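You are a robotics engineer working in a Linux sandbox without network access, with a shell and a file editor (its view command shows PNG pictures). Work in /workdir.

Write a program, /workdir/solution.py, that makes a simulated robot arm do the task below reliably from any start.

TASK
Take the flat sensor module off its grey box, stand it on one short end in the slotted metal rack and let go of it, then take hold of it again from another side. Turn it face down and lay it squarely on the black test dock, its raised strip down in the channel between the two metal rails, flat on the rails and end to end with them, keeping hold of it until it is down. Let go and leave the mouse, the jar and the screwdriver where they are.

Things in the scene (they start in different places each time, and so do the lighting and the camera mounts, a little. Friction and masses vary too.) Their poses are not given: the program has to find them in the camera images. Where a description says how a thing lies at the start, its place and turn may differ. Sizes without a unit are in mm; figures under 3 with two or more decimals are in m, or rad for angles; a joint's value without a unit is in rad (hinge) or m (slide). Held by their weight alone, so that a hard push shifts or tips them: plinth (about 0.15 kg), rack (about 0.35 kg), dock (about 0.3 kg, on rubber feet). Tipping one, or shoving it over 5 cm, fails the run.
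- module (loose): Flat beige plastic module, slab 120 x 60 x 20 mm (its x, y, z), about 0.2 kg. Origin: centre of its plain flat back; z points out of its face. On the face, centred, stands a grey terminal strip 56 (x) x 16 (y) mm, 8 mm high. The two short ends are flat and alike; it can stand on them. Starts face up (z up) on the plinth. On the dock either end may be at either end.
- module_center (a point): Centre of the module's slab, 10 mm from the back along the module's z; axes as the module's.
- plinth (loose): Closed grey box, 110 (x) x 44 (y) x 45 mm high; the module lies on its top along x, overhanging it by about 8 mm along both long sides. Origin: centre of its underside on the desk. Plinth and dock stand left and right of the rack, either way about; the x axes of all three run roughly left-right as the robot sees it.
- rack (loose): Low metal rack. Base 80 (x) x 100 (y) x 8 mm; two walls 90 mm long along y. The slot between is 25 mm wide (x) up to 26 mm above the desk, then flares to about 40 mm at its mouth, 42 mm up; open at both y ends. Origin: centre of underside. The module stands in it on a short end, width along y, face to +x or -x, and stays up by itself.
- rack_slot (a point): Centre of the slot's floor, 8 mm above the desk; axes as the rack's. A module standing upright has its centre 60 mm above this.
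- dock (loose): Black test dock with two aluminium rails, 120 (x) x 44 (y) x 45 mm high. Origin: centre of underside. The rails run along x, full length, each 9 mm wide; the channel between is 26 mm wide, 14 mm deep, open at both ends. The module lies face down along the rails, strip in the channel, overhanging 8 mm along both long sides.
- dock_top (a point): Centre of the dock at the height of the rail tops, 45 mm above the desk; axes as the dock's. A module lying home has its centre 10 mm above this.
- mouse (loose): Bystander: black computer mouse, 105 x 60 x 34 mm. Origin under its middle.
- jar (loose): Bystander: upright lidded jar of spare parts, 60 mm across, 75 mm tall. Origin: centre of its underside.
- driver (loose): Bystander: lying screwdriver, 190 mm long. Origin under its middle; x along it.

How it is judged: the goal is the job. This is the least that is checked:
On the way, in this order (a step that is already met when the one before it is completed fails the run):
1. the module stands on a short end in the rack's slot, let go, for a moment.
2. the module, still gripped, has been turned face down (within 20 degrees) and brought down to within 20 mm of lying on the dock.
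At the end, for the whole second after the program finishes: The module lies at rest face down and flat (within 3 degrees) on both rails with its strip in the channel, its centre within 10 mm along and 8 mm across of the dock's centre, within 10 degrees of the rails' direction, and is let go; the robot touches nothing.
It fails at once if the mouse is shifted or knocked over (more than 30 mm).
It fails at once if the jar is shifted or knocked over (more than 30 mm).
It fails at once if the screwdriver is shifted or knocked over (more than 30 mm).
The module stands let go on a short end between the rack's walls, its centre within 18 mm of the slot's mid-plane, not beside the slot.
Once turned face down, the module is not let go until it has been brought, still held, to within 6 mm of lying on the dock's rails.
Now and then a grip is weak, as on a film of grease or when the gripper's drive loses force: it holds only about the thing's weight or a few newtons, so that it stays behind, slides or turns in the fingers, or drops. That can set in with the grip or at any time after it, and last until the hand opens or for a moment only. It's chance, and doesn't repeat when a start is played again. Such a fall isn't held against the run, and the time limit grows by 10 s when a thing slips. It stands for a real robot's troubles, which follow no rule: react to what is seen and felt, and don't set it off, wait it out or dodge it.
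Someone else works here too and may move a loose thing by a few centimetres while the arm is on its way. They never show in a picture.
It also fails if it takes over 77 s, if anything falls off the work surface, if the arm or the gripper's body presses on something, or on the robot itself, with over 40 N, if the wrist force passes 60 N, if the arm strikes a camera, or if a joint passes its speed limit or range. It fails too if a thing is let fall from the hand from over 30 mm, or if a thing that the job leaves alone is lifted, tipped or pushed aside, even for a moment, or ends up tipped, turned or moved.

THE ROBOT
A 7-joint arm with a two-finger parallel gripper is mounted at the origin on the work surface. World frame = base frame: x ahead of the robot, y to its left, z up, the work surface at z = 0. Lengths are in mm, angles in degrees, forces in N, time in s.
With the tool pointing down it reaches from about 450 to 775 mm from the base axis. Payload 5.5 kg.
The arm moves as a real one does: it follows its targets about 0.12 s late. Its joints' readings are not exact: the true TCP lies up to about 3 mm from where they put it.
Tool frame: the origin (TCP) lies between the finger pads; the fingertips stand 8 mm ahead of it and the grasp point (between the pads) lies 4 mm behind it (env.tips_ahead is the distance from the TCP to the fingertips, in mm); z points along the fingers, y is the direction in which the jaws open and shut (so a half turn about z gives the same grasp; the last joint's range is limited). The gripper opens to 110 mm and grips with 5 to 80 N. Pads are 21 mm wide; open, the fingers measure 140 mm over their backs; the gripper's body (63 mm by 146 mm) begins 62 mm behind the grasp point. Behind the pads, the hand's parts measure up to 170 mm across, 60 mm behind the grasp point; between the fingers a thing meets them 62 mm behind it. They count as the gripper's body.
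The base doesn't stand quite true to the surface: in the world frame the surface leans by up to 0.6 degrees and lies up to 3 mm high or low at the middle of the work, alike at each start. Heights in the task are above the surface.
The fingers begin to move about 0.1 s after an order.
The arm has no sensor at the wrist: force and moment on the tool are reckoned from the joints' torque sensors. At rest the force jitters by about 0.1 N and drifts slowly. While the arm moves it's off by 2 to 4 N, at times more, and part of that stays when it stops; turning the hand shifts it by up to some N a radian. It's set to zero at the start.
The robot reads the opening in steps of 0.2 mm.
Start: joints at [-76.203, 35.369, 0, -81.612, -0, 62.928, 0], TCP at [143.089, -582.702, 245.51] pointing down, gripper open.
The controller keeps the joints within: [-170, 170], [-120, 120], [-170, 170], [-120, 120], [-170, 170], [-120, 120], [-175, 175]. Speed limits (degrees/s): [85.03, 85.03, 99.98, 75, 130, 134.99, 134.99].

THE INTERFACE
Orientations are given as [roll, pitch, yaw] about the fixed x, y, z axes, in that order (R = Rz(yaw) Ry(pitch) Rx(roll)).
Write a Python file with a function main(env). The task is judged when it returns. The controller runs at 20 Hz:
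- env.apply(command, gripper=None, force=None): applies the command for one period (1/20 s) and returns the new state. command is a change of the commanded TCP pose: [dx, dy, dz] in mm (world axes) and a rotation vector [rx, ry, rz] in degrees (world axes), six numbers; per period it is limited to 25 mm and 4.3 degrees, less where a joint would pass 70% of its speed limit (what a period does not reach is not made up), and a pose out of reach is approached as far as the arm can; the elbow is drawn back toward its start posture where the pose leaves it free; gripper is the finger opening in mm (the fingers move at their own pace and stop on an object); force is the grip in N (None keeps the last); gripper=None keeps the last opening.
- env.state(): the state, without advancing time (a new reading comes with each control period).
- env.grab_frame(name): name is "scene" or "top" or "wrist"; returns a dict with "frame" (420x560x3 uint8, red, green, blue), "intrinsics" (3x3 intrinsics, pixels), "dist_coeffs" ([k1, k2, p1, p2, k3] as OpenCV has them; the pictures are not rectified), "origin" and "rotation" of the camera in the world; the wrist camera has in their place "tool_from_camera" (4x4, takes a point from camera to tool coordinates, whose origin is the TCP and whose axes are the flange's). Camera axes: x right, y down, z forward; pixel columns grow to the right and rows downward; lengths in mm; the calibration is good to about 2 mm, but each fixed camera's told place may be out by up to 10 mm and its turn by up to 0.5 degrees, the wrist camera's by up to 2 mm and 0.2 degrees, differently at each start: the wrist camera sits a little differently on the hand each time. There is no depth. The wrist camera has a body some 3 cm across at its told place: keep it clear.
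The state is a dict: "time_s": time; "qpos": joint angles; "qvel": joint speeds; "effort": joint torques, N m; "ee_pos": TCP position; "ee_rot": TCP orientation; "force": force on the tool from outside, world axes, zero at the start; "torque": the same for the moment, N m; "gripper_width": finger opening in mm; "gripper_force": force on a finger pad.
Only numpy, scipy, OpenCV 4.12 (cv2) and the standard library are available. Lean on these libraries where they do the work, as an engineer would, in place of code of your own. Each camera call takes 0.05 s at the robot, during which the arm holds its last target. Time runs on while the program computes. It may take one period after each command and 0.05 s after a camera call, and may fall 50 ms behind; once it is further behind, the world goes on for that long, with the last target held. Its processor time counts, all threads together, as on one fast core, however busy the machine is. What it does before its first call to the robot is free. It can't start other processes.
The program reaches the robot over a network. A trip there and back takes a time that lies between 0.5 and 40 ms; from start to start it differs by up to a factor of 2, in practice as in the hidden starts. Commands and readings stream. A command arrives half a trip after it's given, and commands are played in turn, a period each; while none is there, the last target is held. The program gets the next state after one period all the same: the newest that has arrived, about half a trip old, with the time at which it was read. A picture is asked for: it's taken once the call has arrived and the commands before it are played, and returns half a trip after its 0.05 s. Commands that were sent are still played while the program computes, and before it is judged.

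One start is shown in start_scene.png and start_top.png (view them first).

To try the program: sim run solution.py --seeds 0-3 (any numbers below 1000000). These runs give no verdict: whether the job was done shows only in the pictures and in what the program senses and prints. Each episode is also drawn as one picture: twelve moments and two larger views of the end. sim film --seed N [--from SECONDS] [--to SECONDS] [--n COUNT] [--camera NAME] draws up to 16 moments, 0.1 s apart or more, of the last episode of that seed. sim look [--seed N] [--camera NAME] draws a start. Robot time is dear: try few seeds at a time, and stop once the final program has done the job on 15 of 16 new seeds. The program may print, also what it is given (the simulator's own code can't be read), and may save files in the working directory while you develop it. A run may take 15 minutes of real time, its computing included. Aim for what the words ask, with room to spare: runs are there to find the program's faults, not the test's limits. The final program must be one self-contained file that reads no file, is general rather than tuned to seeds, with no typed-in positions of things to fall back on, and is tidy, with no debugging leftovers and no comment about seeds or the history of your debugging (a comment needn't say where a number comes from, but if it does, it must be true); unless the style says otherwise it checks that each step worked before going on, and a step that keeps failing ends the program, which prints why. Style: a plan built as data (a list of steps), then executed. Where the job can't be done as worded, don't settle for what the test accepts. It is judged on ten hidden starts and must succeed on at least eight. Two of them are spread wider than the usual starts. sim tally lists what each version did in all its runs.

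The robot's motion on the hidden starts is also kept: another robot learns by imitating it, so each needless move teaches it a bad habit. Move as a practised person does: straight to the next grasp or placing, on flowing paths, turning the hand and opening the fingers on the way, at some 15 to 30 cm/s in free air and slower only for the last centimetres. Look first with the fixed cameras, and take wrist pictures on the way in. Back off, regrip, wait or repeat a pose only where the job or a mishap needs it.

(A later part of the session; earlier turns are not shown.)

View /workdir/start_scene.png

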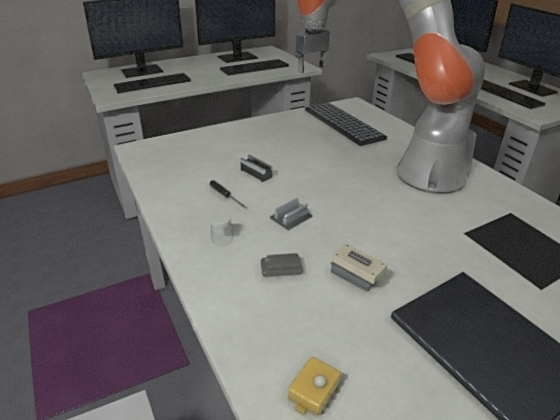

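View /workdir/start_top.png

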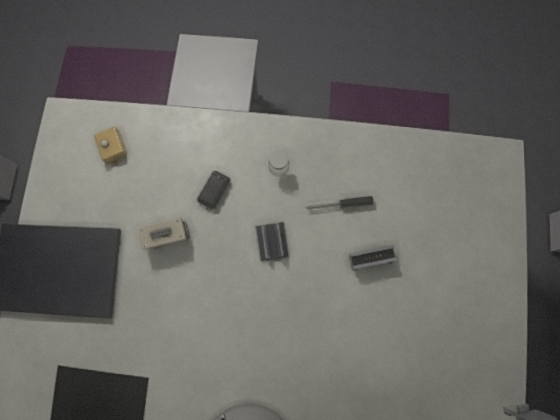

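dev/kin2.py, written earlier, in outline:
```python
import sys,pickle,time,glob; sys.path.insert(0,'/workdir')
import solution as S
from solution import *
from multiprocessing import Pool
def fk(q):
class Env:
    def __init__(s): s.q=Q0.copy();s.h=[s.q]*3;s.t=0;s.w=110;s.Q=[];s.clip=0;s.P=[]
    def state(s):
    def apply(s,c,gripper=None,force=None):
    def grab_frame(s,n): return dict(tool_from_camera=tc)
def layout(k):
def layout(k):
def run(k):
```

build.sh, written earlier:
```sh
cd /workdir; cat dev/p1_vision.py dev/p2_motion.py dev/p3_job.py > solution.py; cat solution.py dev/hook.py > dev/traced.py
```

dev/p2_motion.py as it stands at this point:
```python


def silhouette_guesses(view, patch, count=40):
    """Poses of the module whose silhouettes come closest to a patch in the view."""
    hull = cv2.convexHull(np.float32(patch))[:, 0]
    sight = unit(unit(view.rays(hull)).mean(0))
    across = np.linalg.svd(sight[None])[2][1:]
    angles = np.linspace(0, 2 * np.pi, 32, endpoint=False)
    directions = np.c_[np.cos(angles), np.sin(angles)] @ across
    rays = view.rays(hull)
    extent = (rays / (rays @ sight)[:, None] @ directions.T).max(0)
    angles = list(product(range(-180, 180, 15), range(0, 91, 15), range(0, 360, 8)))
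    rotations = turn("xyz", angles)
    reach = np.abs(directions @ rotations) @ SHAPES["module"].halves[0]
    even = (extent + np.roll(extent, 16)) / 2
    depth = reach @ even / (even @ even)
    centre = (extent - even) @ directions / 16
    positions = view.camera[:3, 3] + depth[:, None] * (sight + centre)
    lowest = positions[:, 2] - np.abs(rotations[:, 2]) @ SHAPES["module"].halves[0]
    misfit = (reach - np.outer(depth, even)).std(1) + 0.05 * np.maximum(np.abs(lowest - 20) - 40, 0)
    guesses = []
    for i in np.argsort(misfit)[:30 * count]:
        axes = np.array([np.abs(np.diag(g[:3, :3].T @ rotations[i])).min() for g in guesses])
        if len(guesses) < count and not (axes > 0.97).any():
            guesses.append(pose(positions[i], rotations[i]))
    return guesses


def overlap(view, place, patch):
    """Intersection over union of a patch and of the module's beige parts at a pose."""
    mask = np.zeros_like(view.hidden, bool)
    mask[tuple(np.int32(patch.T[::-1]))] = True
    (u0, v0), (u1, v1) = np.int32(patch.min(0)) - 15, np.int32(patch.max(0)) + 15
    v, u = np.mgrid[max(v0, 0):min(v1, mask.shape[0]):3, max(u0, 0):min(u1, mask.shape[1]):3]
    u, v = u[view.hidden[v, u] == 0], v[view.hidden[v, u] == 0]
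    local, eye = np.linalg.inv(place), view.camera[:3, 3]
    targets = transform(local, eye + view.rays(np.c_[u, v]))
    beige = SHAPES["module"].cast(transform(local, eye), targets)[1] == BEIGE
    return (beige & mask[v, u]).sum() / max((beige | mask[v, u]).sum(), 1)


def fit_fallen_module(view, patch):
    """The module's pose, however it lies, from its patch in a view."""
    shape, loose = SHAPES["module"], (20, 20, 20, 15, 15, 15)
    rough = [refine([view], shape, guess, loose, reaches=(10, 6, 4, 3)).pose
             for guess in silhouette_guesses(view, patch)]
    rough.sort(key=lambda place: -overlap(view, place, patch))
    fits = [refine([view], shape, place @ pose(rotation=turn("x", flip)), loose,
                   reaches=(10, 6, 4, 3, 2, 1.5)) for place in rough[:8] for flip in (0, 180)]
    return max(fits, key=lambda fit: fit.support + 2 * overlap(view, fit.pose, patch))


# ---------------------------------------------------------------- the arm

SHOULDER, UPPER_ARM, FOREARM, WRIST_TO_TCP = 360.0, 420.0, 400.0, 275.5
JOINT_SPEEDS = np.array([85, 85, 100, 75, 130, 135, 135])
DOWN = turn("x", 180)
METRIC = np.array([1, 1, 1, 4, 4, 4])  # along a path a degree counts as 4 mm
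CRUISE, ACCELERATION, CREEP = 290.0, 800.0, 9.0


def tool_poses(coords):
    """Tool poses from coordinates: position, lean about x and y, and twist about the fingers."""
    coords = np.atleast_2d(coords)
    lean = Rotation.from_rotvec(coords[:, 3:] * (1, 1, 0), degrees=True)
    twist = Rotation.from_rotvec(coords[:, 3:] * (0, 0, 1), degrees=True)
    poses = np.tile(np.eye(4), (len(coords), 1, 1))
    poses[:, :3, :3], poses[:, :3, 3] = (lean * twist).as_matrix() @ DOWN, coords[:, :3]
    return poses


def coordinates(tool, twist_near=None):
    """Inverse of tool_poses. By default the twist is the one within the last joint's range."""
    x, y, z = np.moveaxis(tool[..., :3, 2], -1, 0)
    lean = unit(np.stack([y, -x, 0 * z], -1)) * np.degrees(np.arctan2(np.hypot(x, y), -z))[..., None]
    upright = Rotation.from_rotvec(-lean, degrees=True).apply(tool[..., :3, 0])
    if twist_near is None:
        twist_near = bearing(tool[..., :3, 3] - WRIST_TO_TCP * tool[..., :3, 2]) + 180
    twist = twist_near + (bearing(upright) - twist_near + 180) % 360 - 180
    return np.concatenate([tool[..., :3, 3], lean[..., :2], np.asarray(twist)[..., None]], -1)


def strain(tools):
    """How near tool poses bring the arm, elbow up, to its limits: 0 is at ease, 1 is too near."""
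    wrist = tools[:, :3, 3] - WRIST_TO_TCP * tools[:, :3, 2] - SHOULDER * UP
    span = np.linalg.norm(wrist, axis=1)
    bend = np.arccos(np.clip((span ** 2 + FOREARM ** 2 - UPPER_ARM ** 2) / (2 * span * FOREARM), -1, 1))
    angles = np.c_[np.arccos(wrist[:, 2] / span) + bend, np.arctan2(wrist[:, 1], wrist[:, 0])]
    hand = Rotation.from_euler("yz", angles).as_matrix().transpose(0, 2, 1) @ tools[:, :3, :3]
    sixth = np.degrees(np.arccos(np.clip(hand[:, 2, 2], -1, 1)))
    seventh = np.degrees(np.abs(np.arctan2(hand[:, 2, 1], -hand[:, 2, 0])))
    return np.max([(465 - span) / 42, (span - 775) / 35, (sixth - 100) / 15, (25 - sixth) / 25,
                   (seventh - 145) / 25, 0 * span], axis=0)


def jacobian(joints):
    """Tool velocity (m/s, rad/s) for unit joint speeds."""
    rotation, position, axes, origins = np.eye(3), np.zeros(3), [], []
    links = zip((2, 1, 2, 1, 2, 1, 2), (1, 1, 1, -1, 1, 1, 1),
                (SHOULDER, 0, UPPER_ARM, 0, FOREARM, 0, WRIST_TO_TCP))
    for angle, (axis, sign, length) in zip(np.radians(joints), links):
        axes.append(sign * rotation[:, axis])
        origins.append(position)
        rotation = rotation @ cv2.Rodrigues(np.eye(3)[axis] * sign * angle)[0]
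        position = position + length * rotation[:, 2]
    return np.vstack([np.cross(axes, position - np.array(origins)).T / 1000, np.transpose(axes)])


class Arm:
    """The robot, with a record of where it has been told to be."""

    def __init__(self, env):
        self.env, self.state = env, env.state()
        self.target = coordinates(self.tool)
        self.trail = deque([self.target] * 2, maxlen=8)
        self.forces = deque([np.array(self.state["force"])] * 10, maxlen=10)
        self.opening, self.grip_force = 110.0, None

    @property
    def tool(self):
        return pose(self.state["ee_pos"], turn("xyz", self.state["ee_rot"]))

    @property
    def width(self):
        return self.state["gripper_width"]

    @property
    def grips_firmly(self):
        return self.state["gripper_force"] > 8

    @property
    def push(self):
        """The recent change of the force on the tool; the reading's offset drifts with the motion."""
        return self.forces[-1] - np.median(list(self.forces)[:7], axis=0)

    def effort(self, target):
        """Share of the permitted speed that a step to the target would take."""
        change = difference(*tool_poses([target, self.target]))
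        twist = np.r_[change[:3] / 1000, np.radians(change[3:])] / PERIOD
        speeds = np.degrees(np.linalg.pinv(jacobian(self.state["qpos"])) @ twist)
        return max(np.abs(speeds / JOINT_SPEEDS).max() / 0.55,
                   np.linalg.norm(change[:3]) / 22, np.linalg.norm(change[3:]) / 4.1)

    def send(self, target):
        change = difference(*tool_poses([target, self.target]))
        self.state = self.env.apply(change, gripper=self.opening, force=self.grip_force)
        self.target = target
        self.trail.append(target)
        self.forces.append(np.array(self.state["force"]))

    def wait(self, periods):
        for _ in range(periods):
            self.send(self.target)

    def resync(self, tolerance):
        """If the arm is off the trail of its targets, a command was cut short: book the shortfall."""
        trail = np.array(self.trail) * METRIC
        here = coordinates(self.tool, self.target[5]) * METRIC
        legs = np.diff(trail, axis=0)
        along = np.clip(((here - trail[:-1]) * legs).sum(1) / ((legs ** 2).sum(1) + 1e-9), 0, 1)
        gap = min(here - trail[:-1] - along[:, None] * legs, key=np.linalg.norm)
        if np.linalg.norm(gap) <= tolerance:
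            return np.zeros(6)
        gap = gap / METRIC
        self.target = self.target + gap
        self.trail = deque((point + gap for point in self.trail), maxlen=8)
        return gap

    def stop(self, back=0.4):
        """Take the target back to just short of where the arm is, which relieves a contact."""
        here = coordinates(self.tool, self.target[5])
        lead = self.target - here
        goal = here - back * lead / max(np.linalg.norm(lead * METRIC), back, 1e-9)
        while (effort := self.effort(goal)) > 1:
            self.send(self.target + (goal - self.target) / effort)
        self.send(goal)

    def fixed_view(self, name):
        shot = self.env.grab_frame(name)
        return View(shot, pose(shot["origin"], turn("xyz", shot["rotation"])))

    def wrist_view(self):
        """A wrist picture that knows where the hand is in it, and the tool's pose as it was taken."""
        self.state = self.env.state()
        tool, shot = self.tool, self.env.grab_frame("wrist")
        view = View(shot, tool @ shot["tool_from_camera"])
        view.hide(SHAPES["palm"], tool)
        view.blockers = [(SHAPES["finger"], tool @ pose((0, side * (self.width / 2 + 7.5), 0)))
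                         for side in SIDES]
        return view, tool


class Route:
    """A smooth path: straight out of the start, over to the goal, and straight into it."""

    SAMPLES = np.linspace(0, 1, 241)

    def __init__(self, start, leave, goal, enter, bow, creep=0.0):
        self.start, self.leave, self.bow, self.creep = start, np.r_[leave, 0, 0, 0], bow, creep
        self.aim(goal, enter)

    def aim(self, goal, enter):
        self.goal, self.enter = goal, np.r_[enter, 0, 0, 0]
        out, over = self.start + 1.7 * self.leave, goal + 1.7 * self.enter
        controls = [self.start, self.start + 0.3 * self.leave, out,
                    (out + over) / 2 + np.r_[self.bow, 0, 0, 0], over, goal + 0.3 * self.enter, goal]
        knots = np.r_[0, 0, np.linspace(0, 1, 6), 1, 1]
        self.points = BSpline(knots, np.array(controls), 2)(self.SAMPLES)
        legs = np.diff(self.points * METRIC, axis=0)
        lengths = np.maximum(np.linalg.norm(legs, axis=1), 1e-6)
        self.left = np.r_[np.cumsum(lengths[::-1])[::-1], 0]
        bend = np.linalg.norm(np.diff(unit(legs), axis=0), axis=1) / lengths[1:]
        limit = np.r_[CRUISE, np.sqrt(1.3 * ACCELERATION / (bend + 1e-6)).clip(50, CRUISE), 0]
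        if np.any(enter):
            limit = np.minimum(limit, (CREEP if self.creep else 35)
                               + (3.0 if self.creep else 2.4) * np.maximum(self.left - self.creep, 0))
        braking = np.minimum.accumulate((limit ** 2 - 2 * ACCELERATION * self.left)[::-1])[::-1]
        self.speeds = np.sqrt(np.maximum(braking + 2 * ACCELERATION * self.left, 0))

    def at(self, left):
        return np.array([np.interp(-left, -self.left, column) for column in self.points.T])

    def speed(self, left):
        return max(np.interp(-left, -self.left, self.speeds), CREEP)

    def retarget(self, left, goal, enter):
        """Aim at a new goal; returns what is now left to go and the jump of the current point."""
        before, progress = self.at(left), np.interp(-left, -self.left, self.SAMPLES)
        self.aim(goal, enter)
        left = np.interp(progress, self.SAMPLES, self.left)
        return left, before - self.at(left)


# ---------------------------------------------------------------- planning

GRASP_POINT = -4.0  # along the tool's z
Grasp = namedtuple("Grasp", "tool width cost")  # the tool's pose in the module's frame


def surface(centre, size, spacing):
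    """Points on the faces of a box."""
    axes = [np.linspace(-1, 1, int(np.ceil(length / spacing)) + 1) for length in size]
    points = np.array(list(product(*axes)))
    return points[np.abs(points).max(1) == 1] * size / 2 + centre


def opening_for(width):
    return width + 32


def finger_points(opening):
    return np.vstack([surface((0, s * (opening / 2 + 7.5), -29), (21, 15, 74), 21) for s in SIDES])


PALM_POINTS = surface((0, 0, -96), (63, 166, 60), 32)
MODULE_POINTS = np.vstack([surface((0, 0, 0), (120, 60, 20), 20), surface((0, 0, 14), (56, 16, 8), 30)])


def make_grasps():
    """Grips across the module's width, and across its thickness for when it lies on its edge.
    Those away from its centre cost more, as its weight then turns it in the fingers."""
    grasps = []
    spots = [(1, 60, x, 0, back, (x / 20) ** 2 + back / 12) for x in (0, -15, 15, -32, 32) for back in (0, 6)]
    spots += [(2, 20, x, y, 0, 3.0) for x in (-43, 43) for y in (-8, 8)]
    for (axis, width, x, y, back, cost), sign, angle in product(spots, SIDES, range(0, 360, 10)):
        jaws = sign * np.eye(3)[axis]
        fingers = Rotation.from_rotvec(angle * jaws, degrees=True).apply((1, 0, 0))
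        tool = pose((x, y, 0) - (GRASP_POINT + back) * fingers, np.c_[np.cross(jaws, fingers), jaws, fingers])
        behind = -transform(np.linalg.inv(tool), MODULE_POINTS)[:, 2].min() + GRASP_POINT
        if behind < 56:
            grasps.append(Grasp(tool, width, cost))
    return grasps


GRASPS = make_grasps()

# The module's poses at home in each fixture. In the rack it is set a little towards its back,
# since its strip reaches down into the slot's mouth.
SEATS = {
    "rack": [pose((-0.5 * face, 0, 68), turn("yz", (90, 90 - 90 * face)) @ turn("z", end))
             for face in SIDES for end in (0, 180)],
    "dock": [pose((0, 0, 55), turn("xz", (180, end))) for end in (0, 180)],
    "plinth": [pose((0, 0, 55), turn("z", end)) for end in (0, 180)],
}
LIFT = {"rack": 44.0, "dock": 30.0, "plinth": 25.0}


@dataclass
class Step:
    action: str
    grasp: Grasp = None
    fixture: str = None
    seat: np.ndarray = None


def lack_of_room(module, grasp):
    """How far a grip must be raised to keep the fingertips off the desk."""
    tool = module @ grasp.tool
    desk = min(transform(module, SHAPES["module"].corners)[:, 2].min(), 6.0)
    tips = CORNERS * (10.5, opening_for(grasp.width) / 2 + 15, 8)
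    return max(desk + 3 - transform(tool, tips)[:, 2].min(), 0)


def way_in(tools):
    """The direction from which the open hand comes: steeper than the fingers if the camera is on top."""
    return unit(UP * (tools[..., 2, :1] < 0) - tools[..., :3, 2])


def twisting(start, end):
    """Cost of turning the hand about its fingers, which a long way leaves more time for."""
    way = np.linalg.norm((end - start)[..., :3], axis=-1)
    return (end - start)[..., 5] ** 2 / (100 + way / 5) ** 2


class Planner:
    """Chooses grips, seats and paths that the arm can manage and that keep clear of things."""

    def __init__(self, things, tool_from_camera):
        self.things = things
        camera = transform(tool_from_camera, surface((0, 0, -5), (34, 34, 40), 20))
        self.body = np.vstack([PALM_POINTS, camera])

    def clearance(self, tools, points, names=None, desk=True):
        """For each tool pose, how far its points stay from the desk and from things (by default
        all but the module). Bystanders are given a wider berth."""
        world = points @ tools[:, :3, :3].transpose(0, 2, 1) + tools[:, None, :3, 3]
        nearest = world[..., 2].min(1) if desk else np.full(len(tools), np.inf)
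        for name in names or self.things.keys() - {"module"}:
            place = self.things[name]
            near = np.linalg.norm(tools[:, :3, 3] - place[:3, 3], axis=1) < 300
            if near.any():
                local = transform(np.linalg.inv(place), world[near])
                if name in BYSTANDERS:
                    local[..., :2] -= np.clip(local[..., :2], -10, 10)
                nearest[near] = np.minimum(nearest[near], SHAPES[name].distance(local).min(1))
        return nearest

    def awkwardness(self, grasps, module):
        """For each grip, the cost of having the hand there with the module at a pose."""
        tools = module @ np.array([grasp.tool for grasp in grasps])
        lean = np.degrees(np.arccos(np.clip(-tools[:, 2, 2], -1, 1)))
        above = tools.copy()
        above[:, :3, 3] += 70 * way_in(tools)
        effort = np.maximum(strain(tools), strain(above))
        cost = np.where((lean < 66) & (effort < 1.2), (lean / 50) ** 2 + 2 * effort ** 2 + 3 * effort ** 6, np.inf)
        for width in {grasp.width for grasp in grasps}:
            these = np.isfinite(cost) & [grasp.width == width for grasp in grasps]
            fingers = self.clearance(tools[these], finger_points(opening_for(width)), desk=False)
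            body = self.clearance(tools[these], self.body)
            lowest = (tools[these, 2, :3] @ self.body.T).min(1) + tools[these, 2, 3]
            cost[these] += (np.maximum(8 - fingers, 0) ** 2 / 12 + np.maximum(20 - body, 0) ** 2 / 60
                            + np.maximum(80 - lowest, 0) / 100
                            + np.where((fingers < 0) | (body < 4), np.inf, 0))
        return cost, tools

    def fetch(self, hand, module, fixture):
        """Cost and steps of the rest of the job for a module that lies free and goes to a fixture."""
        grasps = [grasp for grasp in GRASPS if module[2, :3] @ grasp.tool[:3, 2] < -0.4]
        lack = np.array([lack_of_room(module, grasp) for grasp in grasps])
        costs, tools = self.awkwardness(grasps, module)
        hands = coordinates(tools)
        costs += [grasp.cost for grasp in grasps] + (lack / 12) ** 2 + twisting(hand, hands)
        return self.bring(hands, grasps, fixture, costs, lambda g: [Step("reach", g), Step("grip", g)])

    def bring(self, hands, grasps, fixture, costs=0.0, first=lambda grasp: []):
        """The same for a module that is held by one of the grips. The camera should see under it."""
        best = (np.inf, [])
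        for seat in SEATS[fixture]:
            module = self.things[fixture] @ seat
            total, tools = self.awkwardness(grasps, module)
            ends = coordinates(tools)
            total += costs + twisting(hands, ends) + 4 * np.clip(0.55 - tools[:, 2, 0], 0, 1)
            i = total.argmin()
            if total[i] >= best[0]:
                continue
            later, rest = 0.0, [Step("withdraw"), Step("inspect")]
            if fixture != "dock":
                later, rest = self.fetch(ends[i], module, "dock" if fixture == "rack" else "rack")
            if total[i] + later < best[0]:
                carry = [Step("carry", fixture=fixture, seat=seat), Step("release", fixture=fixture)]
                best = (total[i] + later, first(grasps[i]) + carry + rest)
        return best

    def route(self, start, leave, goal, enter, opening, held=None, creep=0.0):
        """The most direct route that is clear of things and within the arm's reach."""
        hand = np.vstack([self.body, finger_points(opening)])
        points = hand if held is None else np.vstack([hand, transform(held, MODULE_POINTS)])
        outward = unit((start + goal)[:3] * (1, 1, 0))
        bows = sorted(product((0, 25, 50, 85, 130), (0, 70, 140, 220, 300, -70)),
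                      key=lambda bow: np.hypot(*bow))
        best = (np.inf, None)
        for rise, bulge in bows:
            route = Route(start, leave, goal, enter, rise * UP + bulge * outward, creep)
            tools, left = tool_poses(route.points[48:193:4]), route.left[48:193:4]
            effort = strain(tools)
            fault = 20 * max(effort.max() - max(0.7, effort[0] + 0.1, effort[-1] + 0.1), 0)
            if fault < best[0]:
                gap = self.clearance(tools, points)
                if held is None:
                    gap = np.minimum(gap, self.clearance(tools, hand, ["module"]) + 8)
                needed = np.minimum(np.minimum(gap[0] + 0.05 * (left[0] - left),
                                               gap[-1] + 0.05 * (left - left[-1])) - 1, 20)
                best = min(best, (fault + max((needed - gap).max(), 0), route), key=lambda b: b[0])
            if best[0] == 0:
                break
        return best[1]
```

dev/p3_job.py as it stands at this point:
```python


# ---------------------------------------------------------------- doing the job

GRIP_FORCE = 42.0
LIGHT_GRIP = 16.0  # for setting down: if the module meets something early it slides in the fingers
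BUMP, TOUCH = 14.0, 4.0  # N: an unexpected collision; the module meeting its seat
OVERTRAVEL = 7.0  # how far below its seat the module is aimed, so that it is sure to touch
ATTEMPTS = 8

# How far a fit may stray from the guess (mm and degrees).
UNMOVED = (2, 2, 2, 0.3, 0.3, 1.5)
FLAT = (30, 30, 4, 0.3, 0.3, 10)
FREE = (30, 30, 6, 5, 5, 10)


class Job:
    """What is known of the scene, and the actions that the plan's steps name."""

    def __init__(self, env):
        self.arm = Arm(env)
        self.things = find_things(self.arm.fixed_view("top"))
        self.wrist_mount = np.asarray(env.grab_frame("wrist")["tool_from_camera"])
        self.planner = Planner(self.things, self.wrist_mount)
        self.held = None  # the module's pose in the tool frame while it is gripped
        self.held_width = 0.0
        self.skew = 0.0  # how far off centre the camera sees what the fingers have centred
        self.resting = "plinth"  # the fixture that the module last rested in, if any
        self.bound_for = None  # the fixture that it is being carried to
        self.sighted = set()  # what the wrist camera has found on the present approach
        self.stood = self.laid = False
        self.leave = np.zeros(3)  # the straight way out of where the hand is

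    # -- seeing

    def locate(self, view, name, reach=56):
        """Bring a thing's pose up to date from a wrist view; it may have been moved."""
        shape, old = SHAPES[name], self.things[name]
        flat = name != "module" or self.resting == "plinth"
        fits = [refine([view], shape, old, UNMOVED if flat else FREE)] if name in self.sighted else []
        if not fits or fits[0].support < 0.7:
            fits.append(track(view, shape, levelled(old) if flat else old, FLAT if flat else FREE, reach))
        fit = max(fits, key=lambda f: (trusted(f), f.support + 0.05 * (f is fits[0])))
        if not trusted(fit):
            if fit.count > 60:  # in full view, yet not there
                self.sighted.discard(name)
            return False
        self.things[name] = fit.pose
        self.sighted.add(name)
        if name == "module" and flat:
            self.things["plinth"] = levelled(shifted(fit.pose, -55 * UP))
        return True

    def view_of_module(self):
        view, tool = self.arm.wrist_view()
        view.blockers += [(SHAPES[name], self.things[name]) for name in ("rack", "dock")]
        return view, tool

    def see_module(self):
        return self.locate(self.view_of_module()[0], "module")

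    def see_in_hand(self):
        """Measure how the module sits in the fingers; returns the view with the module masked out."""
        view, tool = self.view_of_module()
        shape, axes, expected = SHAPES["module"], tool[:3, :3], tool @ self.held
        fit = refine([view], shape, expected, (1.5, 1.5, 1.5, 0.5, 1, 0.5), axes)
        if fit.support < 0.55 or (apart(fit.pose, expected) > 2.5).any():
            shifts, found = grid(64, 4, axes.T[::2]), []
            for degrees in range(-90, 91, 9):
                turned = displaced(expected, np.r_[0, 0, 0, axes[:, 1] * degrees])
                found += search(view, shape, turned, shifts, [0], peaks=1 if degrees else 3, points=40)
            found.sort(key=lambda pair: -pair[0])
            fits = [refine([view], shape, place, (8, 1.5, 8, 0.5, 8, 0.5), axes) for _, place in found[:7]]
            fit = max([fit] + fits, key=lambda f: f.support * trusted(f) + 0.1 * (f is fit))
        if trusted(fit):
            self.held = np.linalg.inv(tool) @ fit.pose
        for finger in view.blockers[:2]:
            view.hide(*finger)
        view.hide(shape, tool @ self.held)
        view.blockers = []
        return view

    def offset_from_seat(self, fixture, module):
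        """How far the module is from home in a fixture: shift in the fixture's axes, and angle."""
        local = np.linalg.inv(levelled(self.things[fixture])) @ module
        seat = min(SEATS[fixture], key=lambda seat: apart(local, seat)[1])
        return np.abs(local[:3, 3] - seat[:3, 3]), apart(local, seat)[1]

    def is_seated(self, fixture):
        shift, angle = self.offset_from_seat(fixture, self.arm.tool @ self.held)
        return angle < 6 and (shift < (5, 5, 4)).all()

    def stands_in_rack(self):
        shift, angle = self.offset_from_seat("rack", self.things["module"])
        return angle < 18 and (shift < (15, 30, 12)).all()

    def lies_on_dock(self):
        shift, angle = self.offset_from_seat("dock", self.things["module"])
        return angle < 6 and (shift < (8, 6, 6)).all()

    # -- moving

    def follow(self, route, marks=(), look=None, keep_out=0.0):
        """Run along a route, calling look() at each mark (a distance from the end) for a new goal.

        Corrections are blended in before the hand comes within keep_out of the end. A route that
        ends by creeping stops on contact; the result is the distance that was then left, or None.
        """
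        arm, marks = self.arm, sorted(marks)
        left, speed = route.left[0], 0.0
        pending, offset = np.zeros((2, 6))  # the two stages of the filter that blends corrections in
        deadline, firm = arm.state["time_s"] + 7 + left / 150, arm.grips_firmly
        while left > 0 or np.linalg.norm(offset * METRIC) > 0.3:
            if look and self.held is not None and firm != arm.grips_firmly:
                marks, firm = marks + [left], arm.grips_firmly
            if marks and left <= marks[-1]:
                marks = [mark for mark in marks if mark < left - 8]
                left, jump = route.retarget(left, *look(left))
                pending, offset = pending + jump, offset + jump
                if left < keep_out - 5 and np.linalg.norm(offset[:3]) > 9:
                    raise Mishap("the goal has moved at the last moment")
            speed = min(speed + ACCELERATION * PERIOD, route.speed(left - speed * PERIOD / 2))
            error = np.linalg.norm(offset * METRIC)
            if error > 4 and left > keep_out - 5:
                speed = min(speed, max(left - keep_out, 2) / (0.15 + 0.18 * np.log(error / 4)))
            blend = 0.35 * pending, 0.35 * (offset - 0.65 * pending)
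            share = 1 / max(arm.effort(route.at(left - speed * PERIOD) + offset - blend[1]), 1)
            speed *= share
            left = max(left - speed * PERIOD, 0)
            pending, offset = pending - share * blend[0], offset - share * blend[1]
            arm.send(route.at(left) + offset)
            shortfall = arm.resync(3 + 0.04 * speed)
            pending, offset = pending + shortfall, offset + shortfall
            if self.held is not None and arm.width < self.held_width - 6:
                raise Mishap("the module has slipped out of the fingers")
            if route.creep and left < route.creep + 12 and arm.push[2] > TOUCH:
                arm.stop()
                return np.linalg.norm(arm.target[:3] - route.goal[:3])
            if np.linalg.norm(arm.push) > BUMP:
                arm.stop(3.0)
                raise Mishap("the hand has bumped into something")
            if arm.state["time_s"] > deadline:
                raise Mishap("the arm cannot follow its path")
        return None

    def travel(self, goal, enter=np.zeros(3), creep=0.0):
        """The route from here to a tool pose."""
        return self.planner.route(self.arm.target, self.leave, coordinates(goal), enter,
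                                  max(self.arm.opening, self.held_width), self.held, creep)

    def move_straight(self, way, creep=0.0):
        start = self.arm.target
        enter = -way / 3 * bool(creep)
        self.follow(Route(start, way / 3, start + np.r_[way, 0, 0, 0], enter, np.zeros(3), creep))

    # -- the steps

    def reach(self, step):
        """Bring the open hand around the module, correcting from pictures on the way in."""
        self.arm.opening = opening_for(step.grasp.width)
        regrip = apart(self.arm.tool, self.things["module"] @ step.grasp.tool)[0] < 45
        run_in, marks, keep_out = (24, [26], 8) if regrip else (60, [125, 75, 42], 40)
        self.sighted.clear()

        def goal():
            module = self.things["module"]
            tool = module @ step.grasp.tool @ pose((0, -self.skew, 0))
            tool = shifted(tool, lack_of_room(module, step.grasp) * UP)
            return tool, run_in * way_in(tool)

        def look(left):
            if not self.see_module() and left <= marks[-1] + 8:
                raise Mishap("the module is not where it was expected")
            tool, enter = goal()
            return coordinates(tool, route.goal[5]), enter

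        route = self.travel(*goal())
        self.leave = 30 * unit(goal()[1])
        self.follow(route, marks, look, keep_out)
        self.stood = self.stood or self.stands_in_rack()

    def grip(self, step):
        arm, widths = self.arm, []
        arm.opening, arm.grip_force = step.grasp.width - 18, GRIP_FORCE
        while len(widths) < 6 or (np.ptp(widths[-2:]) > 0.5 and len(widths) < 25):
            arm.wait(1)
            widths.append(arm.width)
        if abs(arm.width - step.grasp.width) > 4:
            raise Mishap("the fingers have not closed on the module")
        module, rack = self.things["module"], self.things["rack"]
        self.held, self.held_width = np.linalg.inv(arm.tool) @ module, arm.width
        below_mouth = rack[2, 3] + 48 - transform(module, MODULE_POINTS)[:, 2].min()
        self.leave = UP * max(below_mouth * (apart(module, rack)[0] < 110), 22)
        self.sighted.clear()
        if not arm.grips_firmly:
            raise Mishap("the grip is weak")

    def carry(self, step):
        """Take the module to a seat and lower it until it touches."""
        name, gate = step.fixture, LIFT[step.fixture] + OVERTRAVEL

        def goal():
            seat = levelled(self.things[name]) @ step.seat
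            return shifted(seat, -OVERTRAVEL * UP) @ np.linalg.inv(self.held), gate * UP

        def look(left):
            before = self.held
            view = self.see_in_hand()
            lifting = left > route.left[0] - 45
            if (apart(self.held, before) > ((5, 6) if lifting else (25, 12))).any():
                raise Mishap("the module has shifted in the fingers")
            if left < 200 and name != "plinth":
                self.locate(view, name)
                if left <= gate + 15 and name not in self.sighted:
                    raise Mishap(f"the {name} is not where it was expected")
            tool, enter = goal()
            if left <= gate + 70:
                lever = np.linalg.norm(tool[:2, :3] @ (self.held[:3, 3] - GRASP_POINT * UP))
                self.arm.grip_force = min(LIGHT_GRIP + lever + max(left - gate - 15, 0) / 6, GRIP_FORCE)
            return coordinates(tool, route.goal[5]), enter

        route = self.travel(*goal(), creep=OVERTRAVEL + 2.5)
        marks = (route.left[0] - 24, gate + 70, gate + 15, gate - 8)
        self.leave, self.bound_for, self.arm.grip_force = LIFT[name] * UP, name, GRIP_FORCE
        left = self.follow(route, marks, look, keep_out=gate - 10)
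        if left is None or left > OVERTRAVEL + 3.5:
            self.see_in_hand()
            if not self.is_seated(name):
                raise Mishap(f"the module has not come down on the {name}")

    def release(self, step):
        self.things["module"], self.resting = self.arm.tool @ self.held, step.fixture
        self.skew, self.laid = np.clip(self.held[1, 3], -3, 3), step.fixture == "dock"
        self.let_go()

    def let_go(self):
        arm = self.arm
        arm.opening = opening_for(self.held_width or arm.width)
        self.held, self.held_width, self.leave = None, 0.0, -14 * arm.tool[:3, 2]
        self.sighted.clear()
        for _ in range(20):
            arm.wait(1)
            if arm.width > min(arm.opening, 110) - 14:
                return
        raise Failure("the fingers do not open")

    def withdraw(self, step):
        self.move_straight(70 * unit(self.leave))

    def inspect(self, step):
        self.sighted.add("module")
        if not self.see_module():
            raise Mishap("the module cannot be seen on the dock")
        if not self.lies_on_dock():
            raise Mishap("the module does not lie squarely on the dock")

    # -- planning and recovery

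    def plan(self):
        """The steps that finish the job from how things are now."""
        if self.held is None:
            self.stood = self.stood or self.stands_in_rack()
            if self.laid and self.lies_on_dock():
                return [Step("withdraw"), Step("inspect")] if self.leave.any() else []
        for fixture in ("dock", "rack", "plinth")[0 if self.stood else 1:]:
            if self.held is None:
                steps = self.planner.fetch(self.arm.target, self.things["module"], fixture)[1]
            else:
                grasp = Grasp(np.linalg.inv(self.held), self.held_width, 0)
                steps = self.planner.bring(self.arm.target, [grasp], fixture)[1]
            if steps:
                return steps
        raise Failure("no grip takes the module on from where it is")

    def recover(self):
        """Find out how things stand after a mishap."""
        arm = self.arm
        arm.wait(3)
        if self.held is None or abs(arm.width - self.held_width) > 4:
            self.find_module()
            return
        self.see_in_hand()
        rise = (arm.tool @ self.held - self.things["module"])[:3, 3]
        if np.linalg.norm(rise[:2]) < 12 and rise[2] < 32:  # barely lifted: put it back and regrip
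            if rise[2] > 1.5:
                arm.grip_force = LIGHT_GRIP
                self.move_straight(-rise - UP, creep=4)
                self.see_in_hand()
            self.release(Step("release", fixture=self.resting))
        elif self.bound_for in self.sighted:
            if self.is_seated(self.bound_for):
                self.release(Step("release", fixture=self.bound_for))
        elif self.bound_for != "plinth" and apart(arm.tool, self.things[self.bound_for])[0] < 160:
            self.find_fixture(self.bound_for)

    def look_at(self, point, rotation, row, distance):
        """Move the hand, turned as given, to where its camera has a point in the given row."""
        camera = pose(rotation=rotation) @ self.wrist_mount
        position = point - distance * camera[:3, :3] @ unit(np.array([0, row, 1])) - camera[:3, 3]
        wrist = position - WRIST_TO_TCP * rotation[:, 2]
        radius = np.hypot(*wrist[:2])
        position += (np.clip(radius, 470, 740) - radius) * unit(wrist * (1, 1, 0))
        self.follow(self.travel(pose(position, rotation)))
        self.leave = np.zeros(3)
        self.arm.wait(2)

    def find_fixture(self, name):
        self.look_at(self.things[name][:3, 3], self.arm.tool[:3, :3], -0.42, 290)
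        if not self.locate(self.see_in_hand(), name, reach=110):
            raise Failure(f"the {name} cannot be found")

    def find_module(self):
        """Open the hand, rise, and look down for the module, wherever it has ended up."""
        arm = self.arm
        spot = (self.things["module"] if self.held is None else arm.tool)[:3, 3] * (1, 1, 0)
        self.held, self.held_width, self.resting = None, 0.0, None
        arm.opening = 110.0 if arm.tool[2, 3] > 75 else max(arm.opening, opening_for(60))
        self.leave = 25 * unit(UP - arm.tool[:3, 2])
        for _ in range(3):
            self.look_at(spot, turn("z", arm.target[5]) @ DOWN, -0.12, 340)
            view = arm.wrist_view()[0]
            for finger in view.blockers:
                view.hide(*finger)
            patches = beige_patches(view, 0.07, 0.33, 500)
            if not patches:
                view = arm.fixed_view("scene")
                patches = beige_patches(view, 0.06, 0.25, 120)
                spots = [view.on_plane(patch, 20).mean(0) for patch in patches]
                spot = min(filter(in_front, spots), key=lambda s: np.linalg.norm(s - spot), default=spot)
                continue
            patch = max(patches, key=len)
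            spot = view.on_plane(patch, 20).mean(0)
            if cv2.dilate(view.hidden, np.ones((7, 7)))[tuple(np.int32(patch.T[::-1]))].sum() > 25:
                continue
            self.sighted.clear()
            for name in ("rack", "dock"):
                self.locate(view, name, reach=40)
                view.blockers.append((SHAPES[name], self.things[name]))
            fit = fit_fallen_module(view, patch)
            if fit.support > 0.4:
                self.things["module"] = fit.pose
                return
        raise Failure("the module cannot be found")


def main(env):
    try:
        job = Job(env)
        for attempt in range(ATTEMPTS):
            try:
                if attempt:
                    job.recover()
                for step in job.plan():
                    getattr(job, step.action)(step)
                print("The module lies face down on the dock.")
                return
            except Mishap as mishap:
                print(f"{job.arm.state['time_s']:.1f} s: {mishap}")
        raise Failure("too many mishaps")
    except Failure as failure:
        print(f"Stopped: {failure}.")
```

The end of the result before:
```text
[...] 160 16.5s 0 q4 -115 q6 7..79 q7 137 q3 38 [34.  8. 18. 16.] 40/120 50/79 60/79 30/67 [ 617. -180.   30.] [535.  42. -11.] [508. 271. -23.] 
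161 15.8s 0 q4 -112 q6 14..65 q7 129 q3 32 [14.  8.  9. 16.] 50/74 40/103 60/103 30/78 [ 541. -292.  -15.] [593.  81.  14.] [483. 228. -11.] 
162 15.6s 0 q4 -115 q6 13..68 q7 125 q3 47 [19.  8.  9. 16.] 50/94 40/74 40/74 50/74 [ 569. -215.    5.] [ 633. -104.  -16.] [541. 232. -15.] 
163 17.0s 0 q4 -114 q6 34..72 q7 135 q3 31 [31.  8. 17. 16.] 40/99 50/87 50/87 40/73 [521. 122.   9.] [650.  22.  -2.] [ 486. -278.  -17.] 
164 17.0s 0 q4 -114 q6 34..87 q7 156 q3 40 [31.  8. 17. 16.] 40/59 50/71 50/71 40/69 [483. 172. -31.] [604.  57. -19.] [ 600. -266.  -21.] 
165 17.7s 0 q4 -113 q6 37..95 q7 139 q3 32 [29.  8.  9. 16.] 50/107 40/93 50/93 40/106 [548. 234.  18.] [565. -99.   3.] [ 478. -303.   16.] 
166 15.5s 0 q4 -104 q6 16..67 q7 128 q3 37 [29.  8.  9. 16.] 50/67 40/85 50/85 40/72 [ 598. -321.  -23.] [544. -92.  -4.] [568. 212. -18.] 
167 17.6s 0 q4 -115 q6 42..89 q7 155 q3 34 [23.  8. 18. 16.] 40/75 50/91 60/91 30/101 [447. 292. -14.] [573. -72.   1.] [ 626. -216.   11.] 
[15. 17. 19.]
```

```bash
cd /workdir && cat > dev/k3.py <<'E'
import sys; sys.path.insert(0,'dev')
import kin2
from kin2 import *
np.set_printoptions(precision=1)
o=Planner.route
def r(self,start,leave,goal,enter,opening,held=None,creep=0.):
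    x=o(self,start,leave,goal,enter,opening,held,creep)
    print('route',start,goal,'bow',x.bow)
    if held is None and np.linalg.norm((start-goal)[:3])<60:
        t=tool_poses(x.points[::12]);hand=np.vstack([self.body,finger_points(opening)])
        print(self.clearance(t,hand,['module']));print(self.clearance(t,hand));print(strain(t))
        for b in (0,25,50,85,130):
            y=Route(start,leave,goal,enter,b*UP);t=tool_poses(y.points[::12]);print(b,self.clearance(t,hand,['module']).min(),self.clearance(t,hand).min(),strain(t).max())
    return x
Planner.route=r
for k in sys.argv[1:]: print(run(int(k)))
E
OMP_NUM_THREADS=1 python3 dev/k3.py 129 6
```

```text
route [ 143.1 -582.7  245.5   -0.1   -0.   103.8] [ 540.4 -184.7   51.5  -22.8  -19.5  130.5] bow [ 46.6 -52.3  85. ]
route [ 540.4 -184.7   51.5  -22.8  -19.5  130.5] [427.5  45.   44.   57.8 -16.3  74.3] bow [ 69.3 -10.    0. ]
route [427.5  45.   44.   57.8 -16.3  74.3] [425.9  39.2  58.2 -38.5  10.8  74.3] bow [ 69.7   6.9 130. ]
[16.  16.  16.  16.  16.  14.   7.9 -2.3 -2.8 27.8 42.8 41.9 24.8  2.5  7.9 14.  16.  16.  16.  13.7  9.6]
[  8.    6.6   4.8   3.4   5.8  10.8  21.2  44.9  78.9 108.2 122.7 120.6  99.1  72.6  52.   37.1  28.1  23.   20.1  19.2  17.5]
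[0.5 0.5 0.5 0.5 0.5 0.6 0.8 0.9 0.8 0.3 0.  0.  0.  0.  0.2 0.3 0.4 0.4 0.4 0.4 0.4]
0 9.627748528775149 3.3804149756065214 1.4707616460831725
25 9.627748528775149 3.3804149756065214 1.4969160625140765
50 9.627748528775149 3.3804149756065214 1.5056193372214357
85 9.627748528775149 3.3804149756065214 1.5382292693407547
130 9.627748528775149 3.3804149756065214 1.557666497991332
route [425.9  39.2  58.2 -38.5  10.8  74.3] [612.8 315.7  45.4  49.7  -5.3  83.9] bow [0. 0. 0.]
(np.True_, 16.900000000000105, '129 16.9s 0 q4 -117 q6 1..62 q7 149 q3 47 [21.   4.2  9.5 -7.7] 30/130 60/74 40/74 50/83 [ 529.4 -171.8   40.5] [426.5  41.1 -15.7] [612.5 312.6  -6.1] ')
route [ 143.1 -582.7  245.5   -0.1   -0.   103.8] [613.  205.2  51.5 -27.   13.1  64.2] bow [ 0.  0. 25.]
route [613.  205.2  51.5 -27.   13.1  64.2] [435.6  39.6  44.   56.7 -19.6  71. ] bow [68.2 15.9  0. ]
route [435.6  39.6  44.   56.7 -19.6  71. ] [433.7  33.9  58.3 -37.8  13.   71. ] bow [0. 0. 0.]
[16.  16.  16.  16.  16.  16.  16.  16.  16.  16.  16.  16.  16.  16.  16.  16.  16.  16.  16.  13.7  9.6]
[ 8.   6.6  4.8  3.4  5.8  8.4  7.7  8.9 13.3 19.3 26.1 32.1 34.8 36.8 36.4 33.5 28.2 23.1 20.2 19.2 17.6]
[0.6 0.6 0.6 0.6 0.6 0.7 0.9 1.2 1.4 1.4 1.1 0.6 0.  0.1 0.2 0.3 0.4 0.4 0.4 0.4 0.4]
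0 9.627748528775154 3.380372473793976 1.434189475048233
25 9.627748528775154 3.380372473793976 1.4798770070180507
50 9.627748528775154 3.380372473793976 1.5165083928137104
85 9.627748528775154 3.380372473793976 1.552383863210301
130 9.627748528775154 3.380372473793976 1.5718171018770224
route [433.7  33.9  58.3 -37.8  13.   71. ] [ 640.8 -147.6   45.4   49.5   -7.8   81. ] bow [ 0.  0. 25.]
(np.int64(9), 18.850000000000133, '6 18.9s 9 q4 -119 q6 20..91 q7 145 q3 51 [20.9  4.2  9.4  6.5] 30/64 60/70 40/70 50/81 [620.4 220.5 -25.8] [434.3  35.9 -19. ] [ 640.3 -150.5   -9. ] ')
```

```bash
cd /workdir && python3 - <<'E'
p='dev/p2_motion.py';s=open(p).read()
i=s.index("        outward = unit((start + goal)[:3]")
s=s[:i]+'''        obstacles = [(points, None, 20)] + [(hand, ["module"], 10)] * (held is None)
        outward = unit((start + goal)[:3] * (1, 1, 0))
        best = (np.inf, None)
        for rise, bulge, tilt in BOWS:
            bow = np.r_[rise * UP + bulge * outward, tilt * np.cross(UP, outward)]
            route = Route(start, leave, goal, enter, bow, creep)
            tools, left = tool_poses(route.points[48:193:4]), route.left[48:193:4]
            effort = strain(tools)
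            fault = 20 * max(effort.max() - max(0.7, effort[0] + 0.1, effort[-1] + 0.1), 0)
            for parts, names, berth in obstacles:
                if fault < best[0]:
                    gap = self.clearance(tools, parts, names)
                    at_ends = np.minimum(gap[0] + 0.05 * (left[0] - left), gap[-1] + 0.05 * (left - left[-1]))
                    fault += 2 * max((np.minimum(at_ends - 1, berth) - gap).max(), 0)
            if fault < best[0]:
                best = (fault, route)
            if fault == 0:
                break
        return best[1]
'''
s=s.replace('''LIFT = {"rack": 44.0, "dock": 30.0, "plinth": 25.0}
''','''LIFT = {"rack": 44.0, "dock": 30.0, "plinth": 25.0}

# Detours, the slightest first: up, outward from the base, and tilting the wrist outward.
BOWS = sorted([*product((0, 25, 50, 85, 130), (0, 70, 140, 220, 300, -70), [0]), (0, 0, 4), (0, 0, 8)],
              key=lambda bow: np.linalg.norm(bow * METRIC[1:4]))
''')
s=s.replace("enter, bow, creep=0.0):\n        self.start","enter, bow=0.0, creep=0.0):\n        self.start").replace("(out + over) / 2 + np.r_[self.bow, 0, 0, 0], over","(out + over) / 2 + self.bow, over")
open(p,'w').write(s)
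p='dev/p3_job.py';s=open(p).read()
s=s.replace("enter, np.zeros(3), creep))","enter, creep=creep))");open(p,'w').write(s)
E
sed -i 's/b\*UP)/np.r_[b*UP,0,0,0])/' dev/k3.py; sed -i 's/g.min()<9/g.min()<5/' dev/kin2.py; sh dev/build.sh; export OMP_NUM_THREADS=1; python3 dev/k3.py 129 6 | grep -v '^[0-9]'; python3 dev/kin2.py 168; python3 dev/kin.py 300
```

```text
route [ 143.1 -582.7  245.5   -0.1   -0.   103.8] [ 540.4 -184.7   51.5  -22.8  -19.5  130.5] bow [ 46.6 -52.3  85.    0.    0.   -0. ]
route [ 540.4 -184.7   51.5  -22.8  -19.5  130.5] [427.5  45.   44.   57.8 -16.3  74.3] bow [ 0.   0.   0.   1.1  7.9 -0. ]
route [427.5  45.   44.   57.8 -16.3  74.3] [425.9  39.2  58.2 -38.5  10.8  74.3] bow [ 0.   0.   0.  -0.8  8.   0. ]
[16.  16.  16.  16.  16.  16.  16.  15.8 15.1 12.3 12.9 13.2 13.9 14.9 15.8 15.9 16.  16.  16.  13.7  9.6]
[ 8.   6.6  4.8  3.4  5.8  8.4  7.6  8.3 11.2 16.  22.2 28.  31.8 35.1 35.7 33.2 28.2 23.1 20.2 19.2 17.5]
[0.5 0.5 0.5 0.5 0.5 0.6 0.7 1.  1.  0.9 0.6 0.1 0.  0.  0.2 0.3 0.4 0.4 0.4 0.4 0.4]
route [425.9  39.2  58.2 -38.5  10.8  74.3] [612.8 315.7  45.4  49.7  -5.3  83.9] bow [ 0.  0.  0. -0.  0.  0.]
(np.True_, 16.800000000000104, '129 16.8s 0 q4 -118 q6 1..62 q7 141 q3 44 [21.   4.2  9.5 11.9] 30/130 60/74 40/74 50/83 [ 529.4 -171.8   40.5] [426.5  41.1 -15.7] [612.5 312.6  -6.1] ')
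route [ 143.1 -582.7  245.5   -0.1   -0.   103.8] [613.  205.2  51.5 -27.   13.1  64.2] bow [ 0.   0.   0.   1.8  3.6 -0. ]
route [613.  205.2  51.5 -27.   13.1  64.2] [435.6  39.6  44.   56.7 -19.6  71. ] bow [68.2 15.9  0.  -0.   0.   0. ]
route [435.6  39.6  44.   56.7 -19.6  71. ] [433.7  33.9  58.3 -37.8  13.   71. ] bow [ 0.   0.   0.  -0.7  8.   0. ]
[16.  16.  16.  16.  16.  16.  16.  15.8 15.1 12.3 13.  13.2 14.  14.9 15.8 15.9 16.  16.  16.  13.7  9.6]
[ 8.   6.6  4.8  3.4  5.8  8.4  7.6  8.3 11.3 16.1 22.3 28.1 31.9 35.2 35.7 33.3 28.2 23.1 20.2 19.2 17.6]
[0.6 0.6 0.6 0.6 0.6 0.7 0.8 1.  1.1 0.8 0.4 0.  0.  0.  0.2 0.3 0.4 0.4 0.4 0.4 0.4]
route [433.7  33.9  58.3 -37.8  13.   71. ] [ 640.7 -147.5   45.4   49.4   -7.8   81. ] bow [ 0.  0. 25.  0.  0. -0.]
(np.True_, 18.65000000000013, '6 18.7s 0 q4 -118 q6 25..91 q7 145 q3 50 [21.   4.2  9.4 11.9] 30/64 60/70 40/70 50/81 [620.4 220.5 -25.8] [434.3  35.9 -19. ] [ 640.3 -150.5   -9. ] ')
6 18.7s 0 q4 -118 q6 25..91 q7 145 q3 50 [21.  4.  9. 12.] 30/64 60/70 40/70 50/81 [620. 221. -26.] [434.  36. -19.] [ 640. -151.   -9.] 
18 15.5s 0 q4 -99 q6 34..75 q7 120 q3 39 [29.  4.  9. 16.] 50/78 40/100 50/100 40/89 [ 669. -301.  -11.] [ 574. -121.   11.] [625. 153.  -0.] 
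55 15.4s 0 q4 -110 q6 41..86 q7 131 q3 33 [41.  2. 39. 16.] 40/67 50/71 50/71 40/105 [ 487. -217.  -23.] [630.  -1. -18.] [509. 268.  15.] 
62 16.2s 0 q4 -113 q6 27..72 q7 140 q3 40 [20.  3. 18. 16.] 40/94 50/79 50/79 40/104 [ 638. -181.    4.] [470.  84. -10.] [638. 168.  14.] 
64 16.2s 0 q4 -114 q6 18..62 q7 136 q3 34 [36.  3. 18. 16.] 40/102 50/96 50/96 40/94 [ 546. -247.   13.] [463.  97.   7.] [640. 158.   5.] 
81 15.6s 0 q4 -111 q6 27..62 q7 127 q3 33 [26.  2. 15. 16.] 40/83 50/86 40/86 50/73 [ 476. -307.   -6.] [461. -71.  -3.] [637. 137. -16.] 
84 17.2s 0 q4 -115 q6 35..80 q7 134 q3 25 [14.  5.  9. 16.] 50/103 40/85 40/85 50/79 [569. 232.  13.] [728.  20.  -5.] [ 460. -191.  -11.] 
85 17.6s 1 q4 -114 q6 23..78 q7 127 q3 39 [31.  8. 17. 16.] 40/264 50/254 50/254 40/275 [ 494. -228.   -5.] [539.  -3. -15.] [400. 314.   6.] 
93 16.1s 0 q4 -110 q6 26..79 q7 140 q3 41 [36.  3. 18. 16.] 40/93 50/75 50/75 40/84 [ 593. -324.    4.] [501. 105. -14.] [645. 137.  -5.] 
129 16.8s 0 q4 -118 q6 1..62 q7 141 q3 44 [21.  4.  9. 12.] 30/130 60/74 40/74 50/83 [ 529. -172.   40.] [426.  41. -16.] [612. 313.  -6.] 
152 17.3s 1 q4 -108 q6 28..80 q7 132 q3 37 [31.  8. 17. 16.] 40/257 50/279 50/279 40/264 [ 444. -257.  -12.] [558. -66.   9.] [423. 264.  -5.] 
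[15. 17. 19.]
8 17.9s 0 q4 -117 q6 34..82 q7 167 q3 39 [31.  8. 17. 16.] 30/50 60/88 50/88 40/89 [416. 184. -39.] [463.  29.  -2.] [ 498. -271.   -1.] 
25 19.1s 5 q4 -119 q6 10..80 q7 149 q3 58 [ 7. -1.  7.  8.] 30/97 60/69 50/69 40/79 [585. 331.   8.] [459. 111. -21.] [ 502. -148.  -10.] 
26 15.2s 0 q4 -116 q6 -4..71 q7 128 q3 29 [24.  4. 17. 16.] 30/116 60/80 50/80 40/103 [ 407. -382.   26.] [595.  -8.  -9.] [479. 185.  14.] 
39 17.4s 2 q4 -115 q6 19..100 q7 131 q3 42 [31.  8. 18. 16.] 40/238 50/272 50/272 40/248 [ 475. -199.  -31.] [509.  45.   3.] [511. 289. -21.] 
43 19.9s 0 q4 -112 q6 43..95 q7 129 q3 45 [38.  8. 18. 11.] 40/231 50/266^ 60/86 30/91 [402. 281. -38.] [516. -21.  -4.] [ 558. -358.    2.] 
49 18.2s 0 q4 -114 q6 27..101 q7 143 q3 52 [31.  8. 17. 10.] 40/120 50/85^ 50/265 40/279 [ 381. -371.   31.] [450.  91.  -5.] [558. 345.   9.] 
65 17.4s 0 q4 -106 q6 27..104 q7 137 q3 55 [31.  8. 17. 10.] 40/126 50/74^ 50/254 40/266 [ 403. -368.   37.] [542.  48. -16.] [505. 278.  -3.] 
77 15.7s 0 q4 -115 q6 1..67 q7 127 q3 29 [24.  4. 17. 16.] 30/117 60/82 50/82 40/104 [ 478. -287.   27.] [578. -67.  -7.] [416. 211.  15.] 
81 16.0s 0 q4 -115 q6 0..95 q7 117 q3 37 [24.  4. 17. 16.] 30/126 60/110 50/110 40/79 [ 501. -279.   37.] [624.   3.  21.] [642. 365. -10.] 
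91 17.7s 1 q4 -114 q6 32..84 q7 141 q3 36 [21.  8.  9. 16.] 40/287 50/279 40/279 50/284 [ 425. -189.   18.] [447.  92.   9.] [475. 309.  14.] 
103 20.4s 0 q4 -114 q6 23..105 q7 138 q3 56 [31.  8. 17. 10.] 40/239 50/287^ 50/107 40/99 [388. 388. -31.] [531. -81.  18.] [ 562. -241.   10.] 
113 17.2s 0 q4 -106 q6 11..89 q7 131 q3 53 [31.  8. 17. 10.] 40/131 50/258^ 50/78 40/71 [ 388. -236.   41.] [507.  37. -11.] [580. 326. -19.] 
122 17.5s 0 q4 -96 q6 25..96 q7 127 q3 47 [31.  8. 17. 10.] 40/128 50/278^ 50/98 40/78 [ 445. -252.   39.] [551. -18.   8.] [619. 343. -12.] 
135 15.7s 0 q4 -116 q6 -5..73 q7 127 q3 36 [24.  4. 17. 16.] 30/126 60/111 50/111 40/94 [ 446. -347.   37.] [510. 104.  21.] [536. 345.   4.] 
139 19.4s 0 q4 -112 q6 42..102 q7 126 q3 44 [14.  8.  9. 10.] 40/225 50/279^ 40/99 50/102 [397. 351. -44.] [ 665. -105.   10.] [ 457. -247.   12.] 
175 18.4s 5 q4 -119 q6 17..79 q7 150 q3 48 [27.  8. 14. 15.] 40/117 50/69 50/69 40/81 [408. 201.  27.] [ 572. -111.  -20.] [ 456. -312.   -9.] 
177 18.9s 0 q4 -116 q6 20..111 q7 166 q3 38 [29.  8.  9. 16.] 50/71 40/260 50/260 40/283 [373. 389. -19.] [581. -26. -10.] [ 602. -344.   13.] 
188 20.3s 15 q4 -119 q6 17..90 q7 151 q3 52 [38.  7. 18. 15.] 40/121 50/73 60/73 30/88 [382. 239.  32.] [513.   0. -17.] [ 591. -343.   -1.] 
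207 15.6s 0 q4 -116 q6 -4..79 q7 135 q3 34 [24.  4. 17. 16.] 30/129 60/71 50/71 40/112 [ 465. -335.   40.] [551.  44. -18.] [490. 191.  23.] 
210 19.7s 0 q4 -118 q6 7..83 q7 149 q3 61 [24.  4. 15. 12.] 30/117 60/69 50/69 40/79 [397. 310.  28.] [475. 125. -21.] [ 451. -358.  -10.] 
221 16.9s 0 q4 -96 q6 45..93 q7 130 q3 41 [14.  8.  9.  9.] 30/134 60/105^ 40/285 50/260 [ 474. -284.   45.] [599.  96.  15.] [516. 204.  -9.] 
223 18.7s 3 q4 -119 q6 11..76 q7 143 q3 41 [24.  4. 15. 12.] 30/245 60/288 50/288 40/274 [582. 358. -24.] [ 447. -102.   19.] [ 455. -300.    5.] 
257 19.7s 0 q4 -115 q6 38..98 q7 132 q3 47 [31.  8. 17. 10.] 40/229 50/264^ 50/84 40/75 [421. 277. -40.] [ 505. -104.   -5.] [ 556. -255.  -14.] 
258 19.1s 5 q4 -119 q6 -6..65 q7 134 q3 40 [22.  3. 10. 12.] 30/234 60/286 40/286 50/280 [420. 374. -35.] [448.  44.  17.] [ 592. -292.   11.] 
260 18.2s 0 q4 -118 q6 13..74 q7 141 q3 43 [24.  4. 15. 12.] 30/314 60/290 50/290 40/287 [423. 212.  45.] [455. -66.  20.] [ 583. -329.   17.] 
269 18.3s 0 q4 -117 q6 19..79 q7 144 q3 50 [24.  4. 15. 12.] 30/283 60/287 50/287 40/267 [ 437. -330.   13.] [ 468. -125.   17.] [454. 206.  -2.] 
294 19.8s 0 q4 -117 q6 -4..72 q7 129 q3 40 [24.  4. 17. 16.] 30/229 60/109 50/109 40/76 [469. 328. -40.] [476. 109.  20.] [ 456. -288.  -13.] 
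297 15.7s 0 q4 -115 q6 -5..62 q7 131 q3 32 [24.  4. 17. 16.] 30/125 60/81 50/81 40/105 [ 418. -392.   36.] [509. -52.  -9.] [536. 356.  16.] 
[15. 18. 20.]
```

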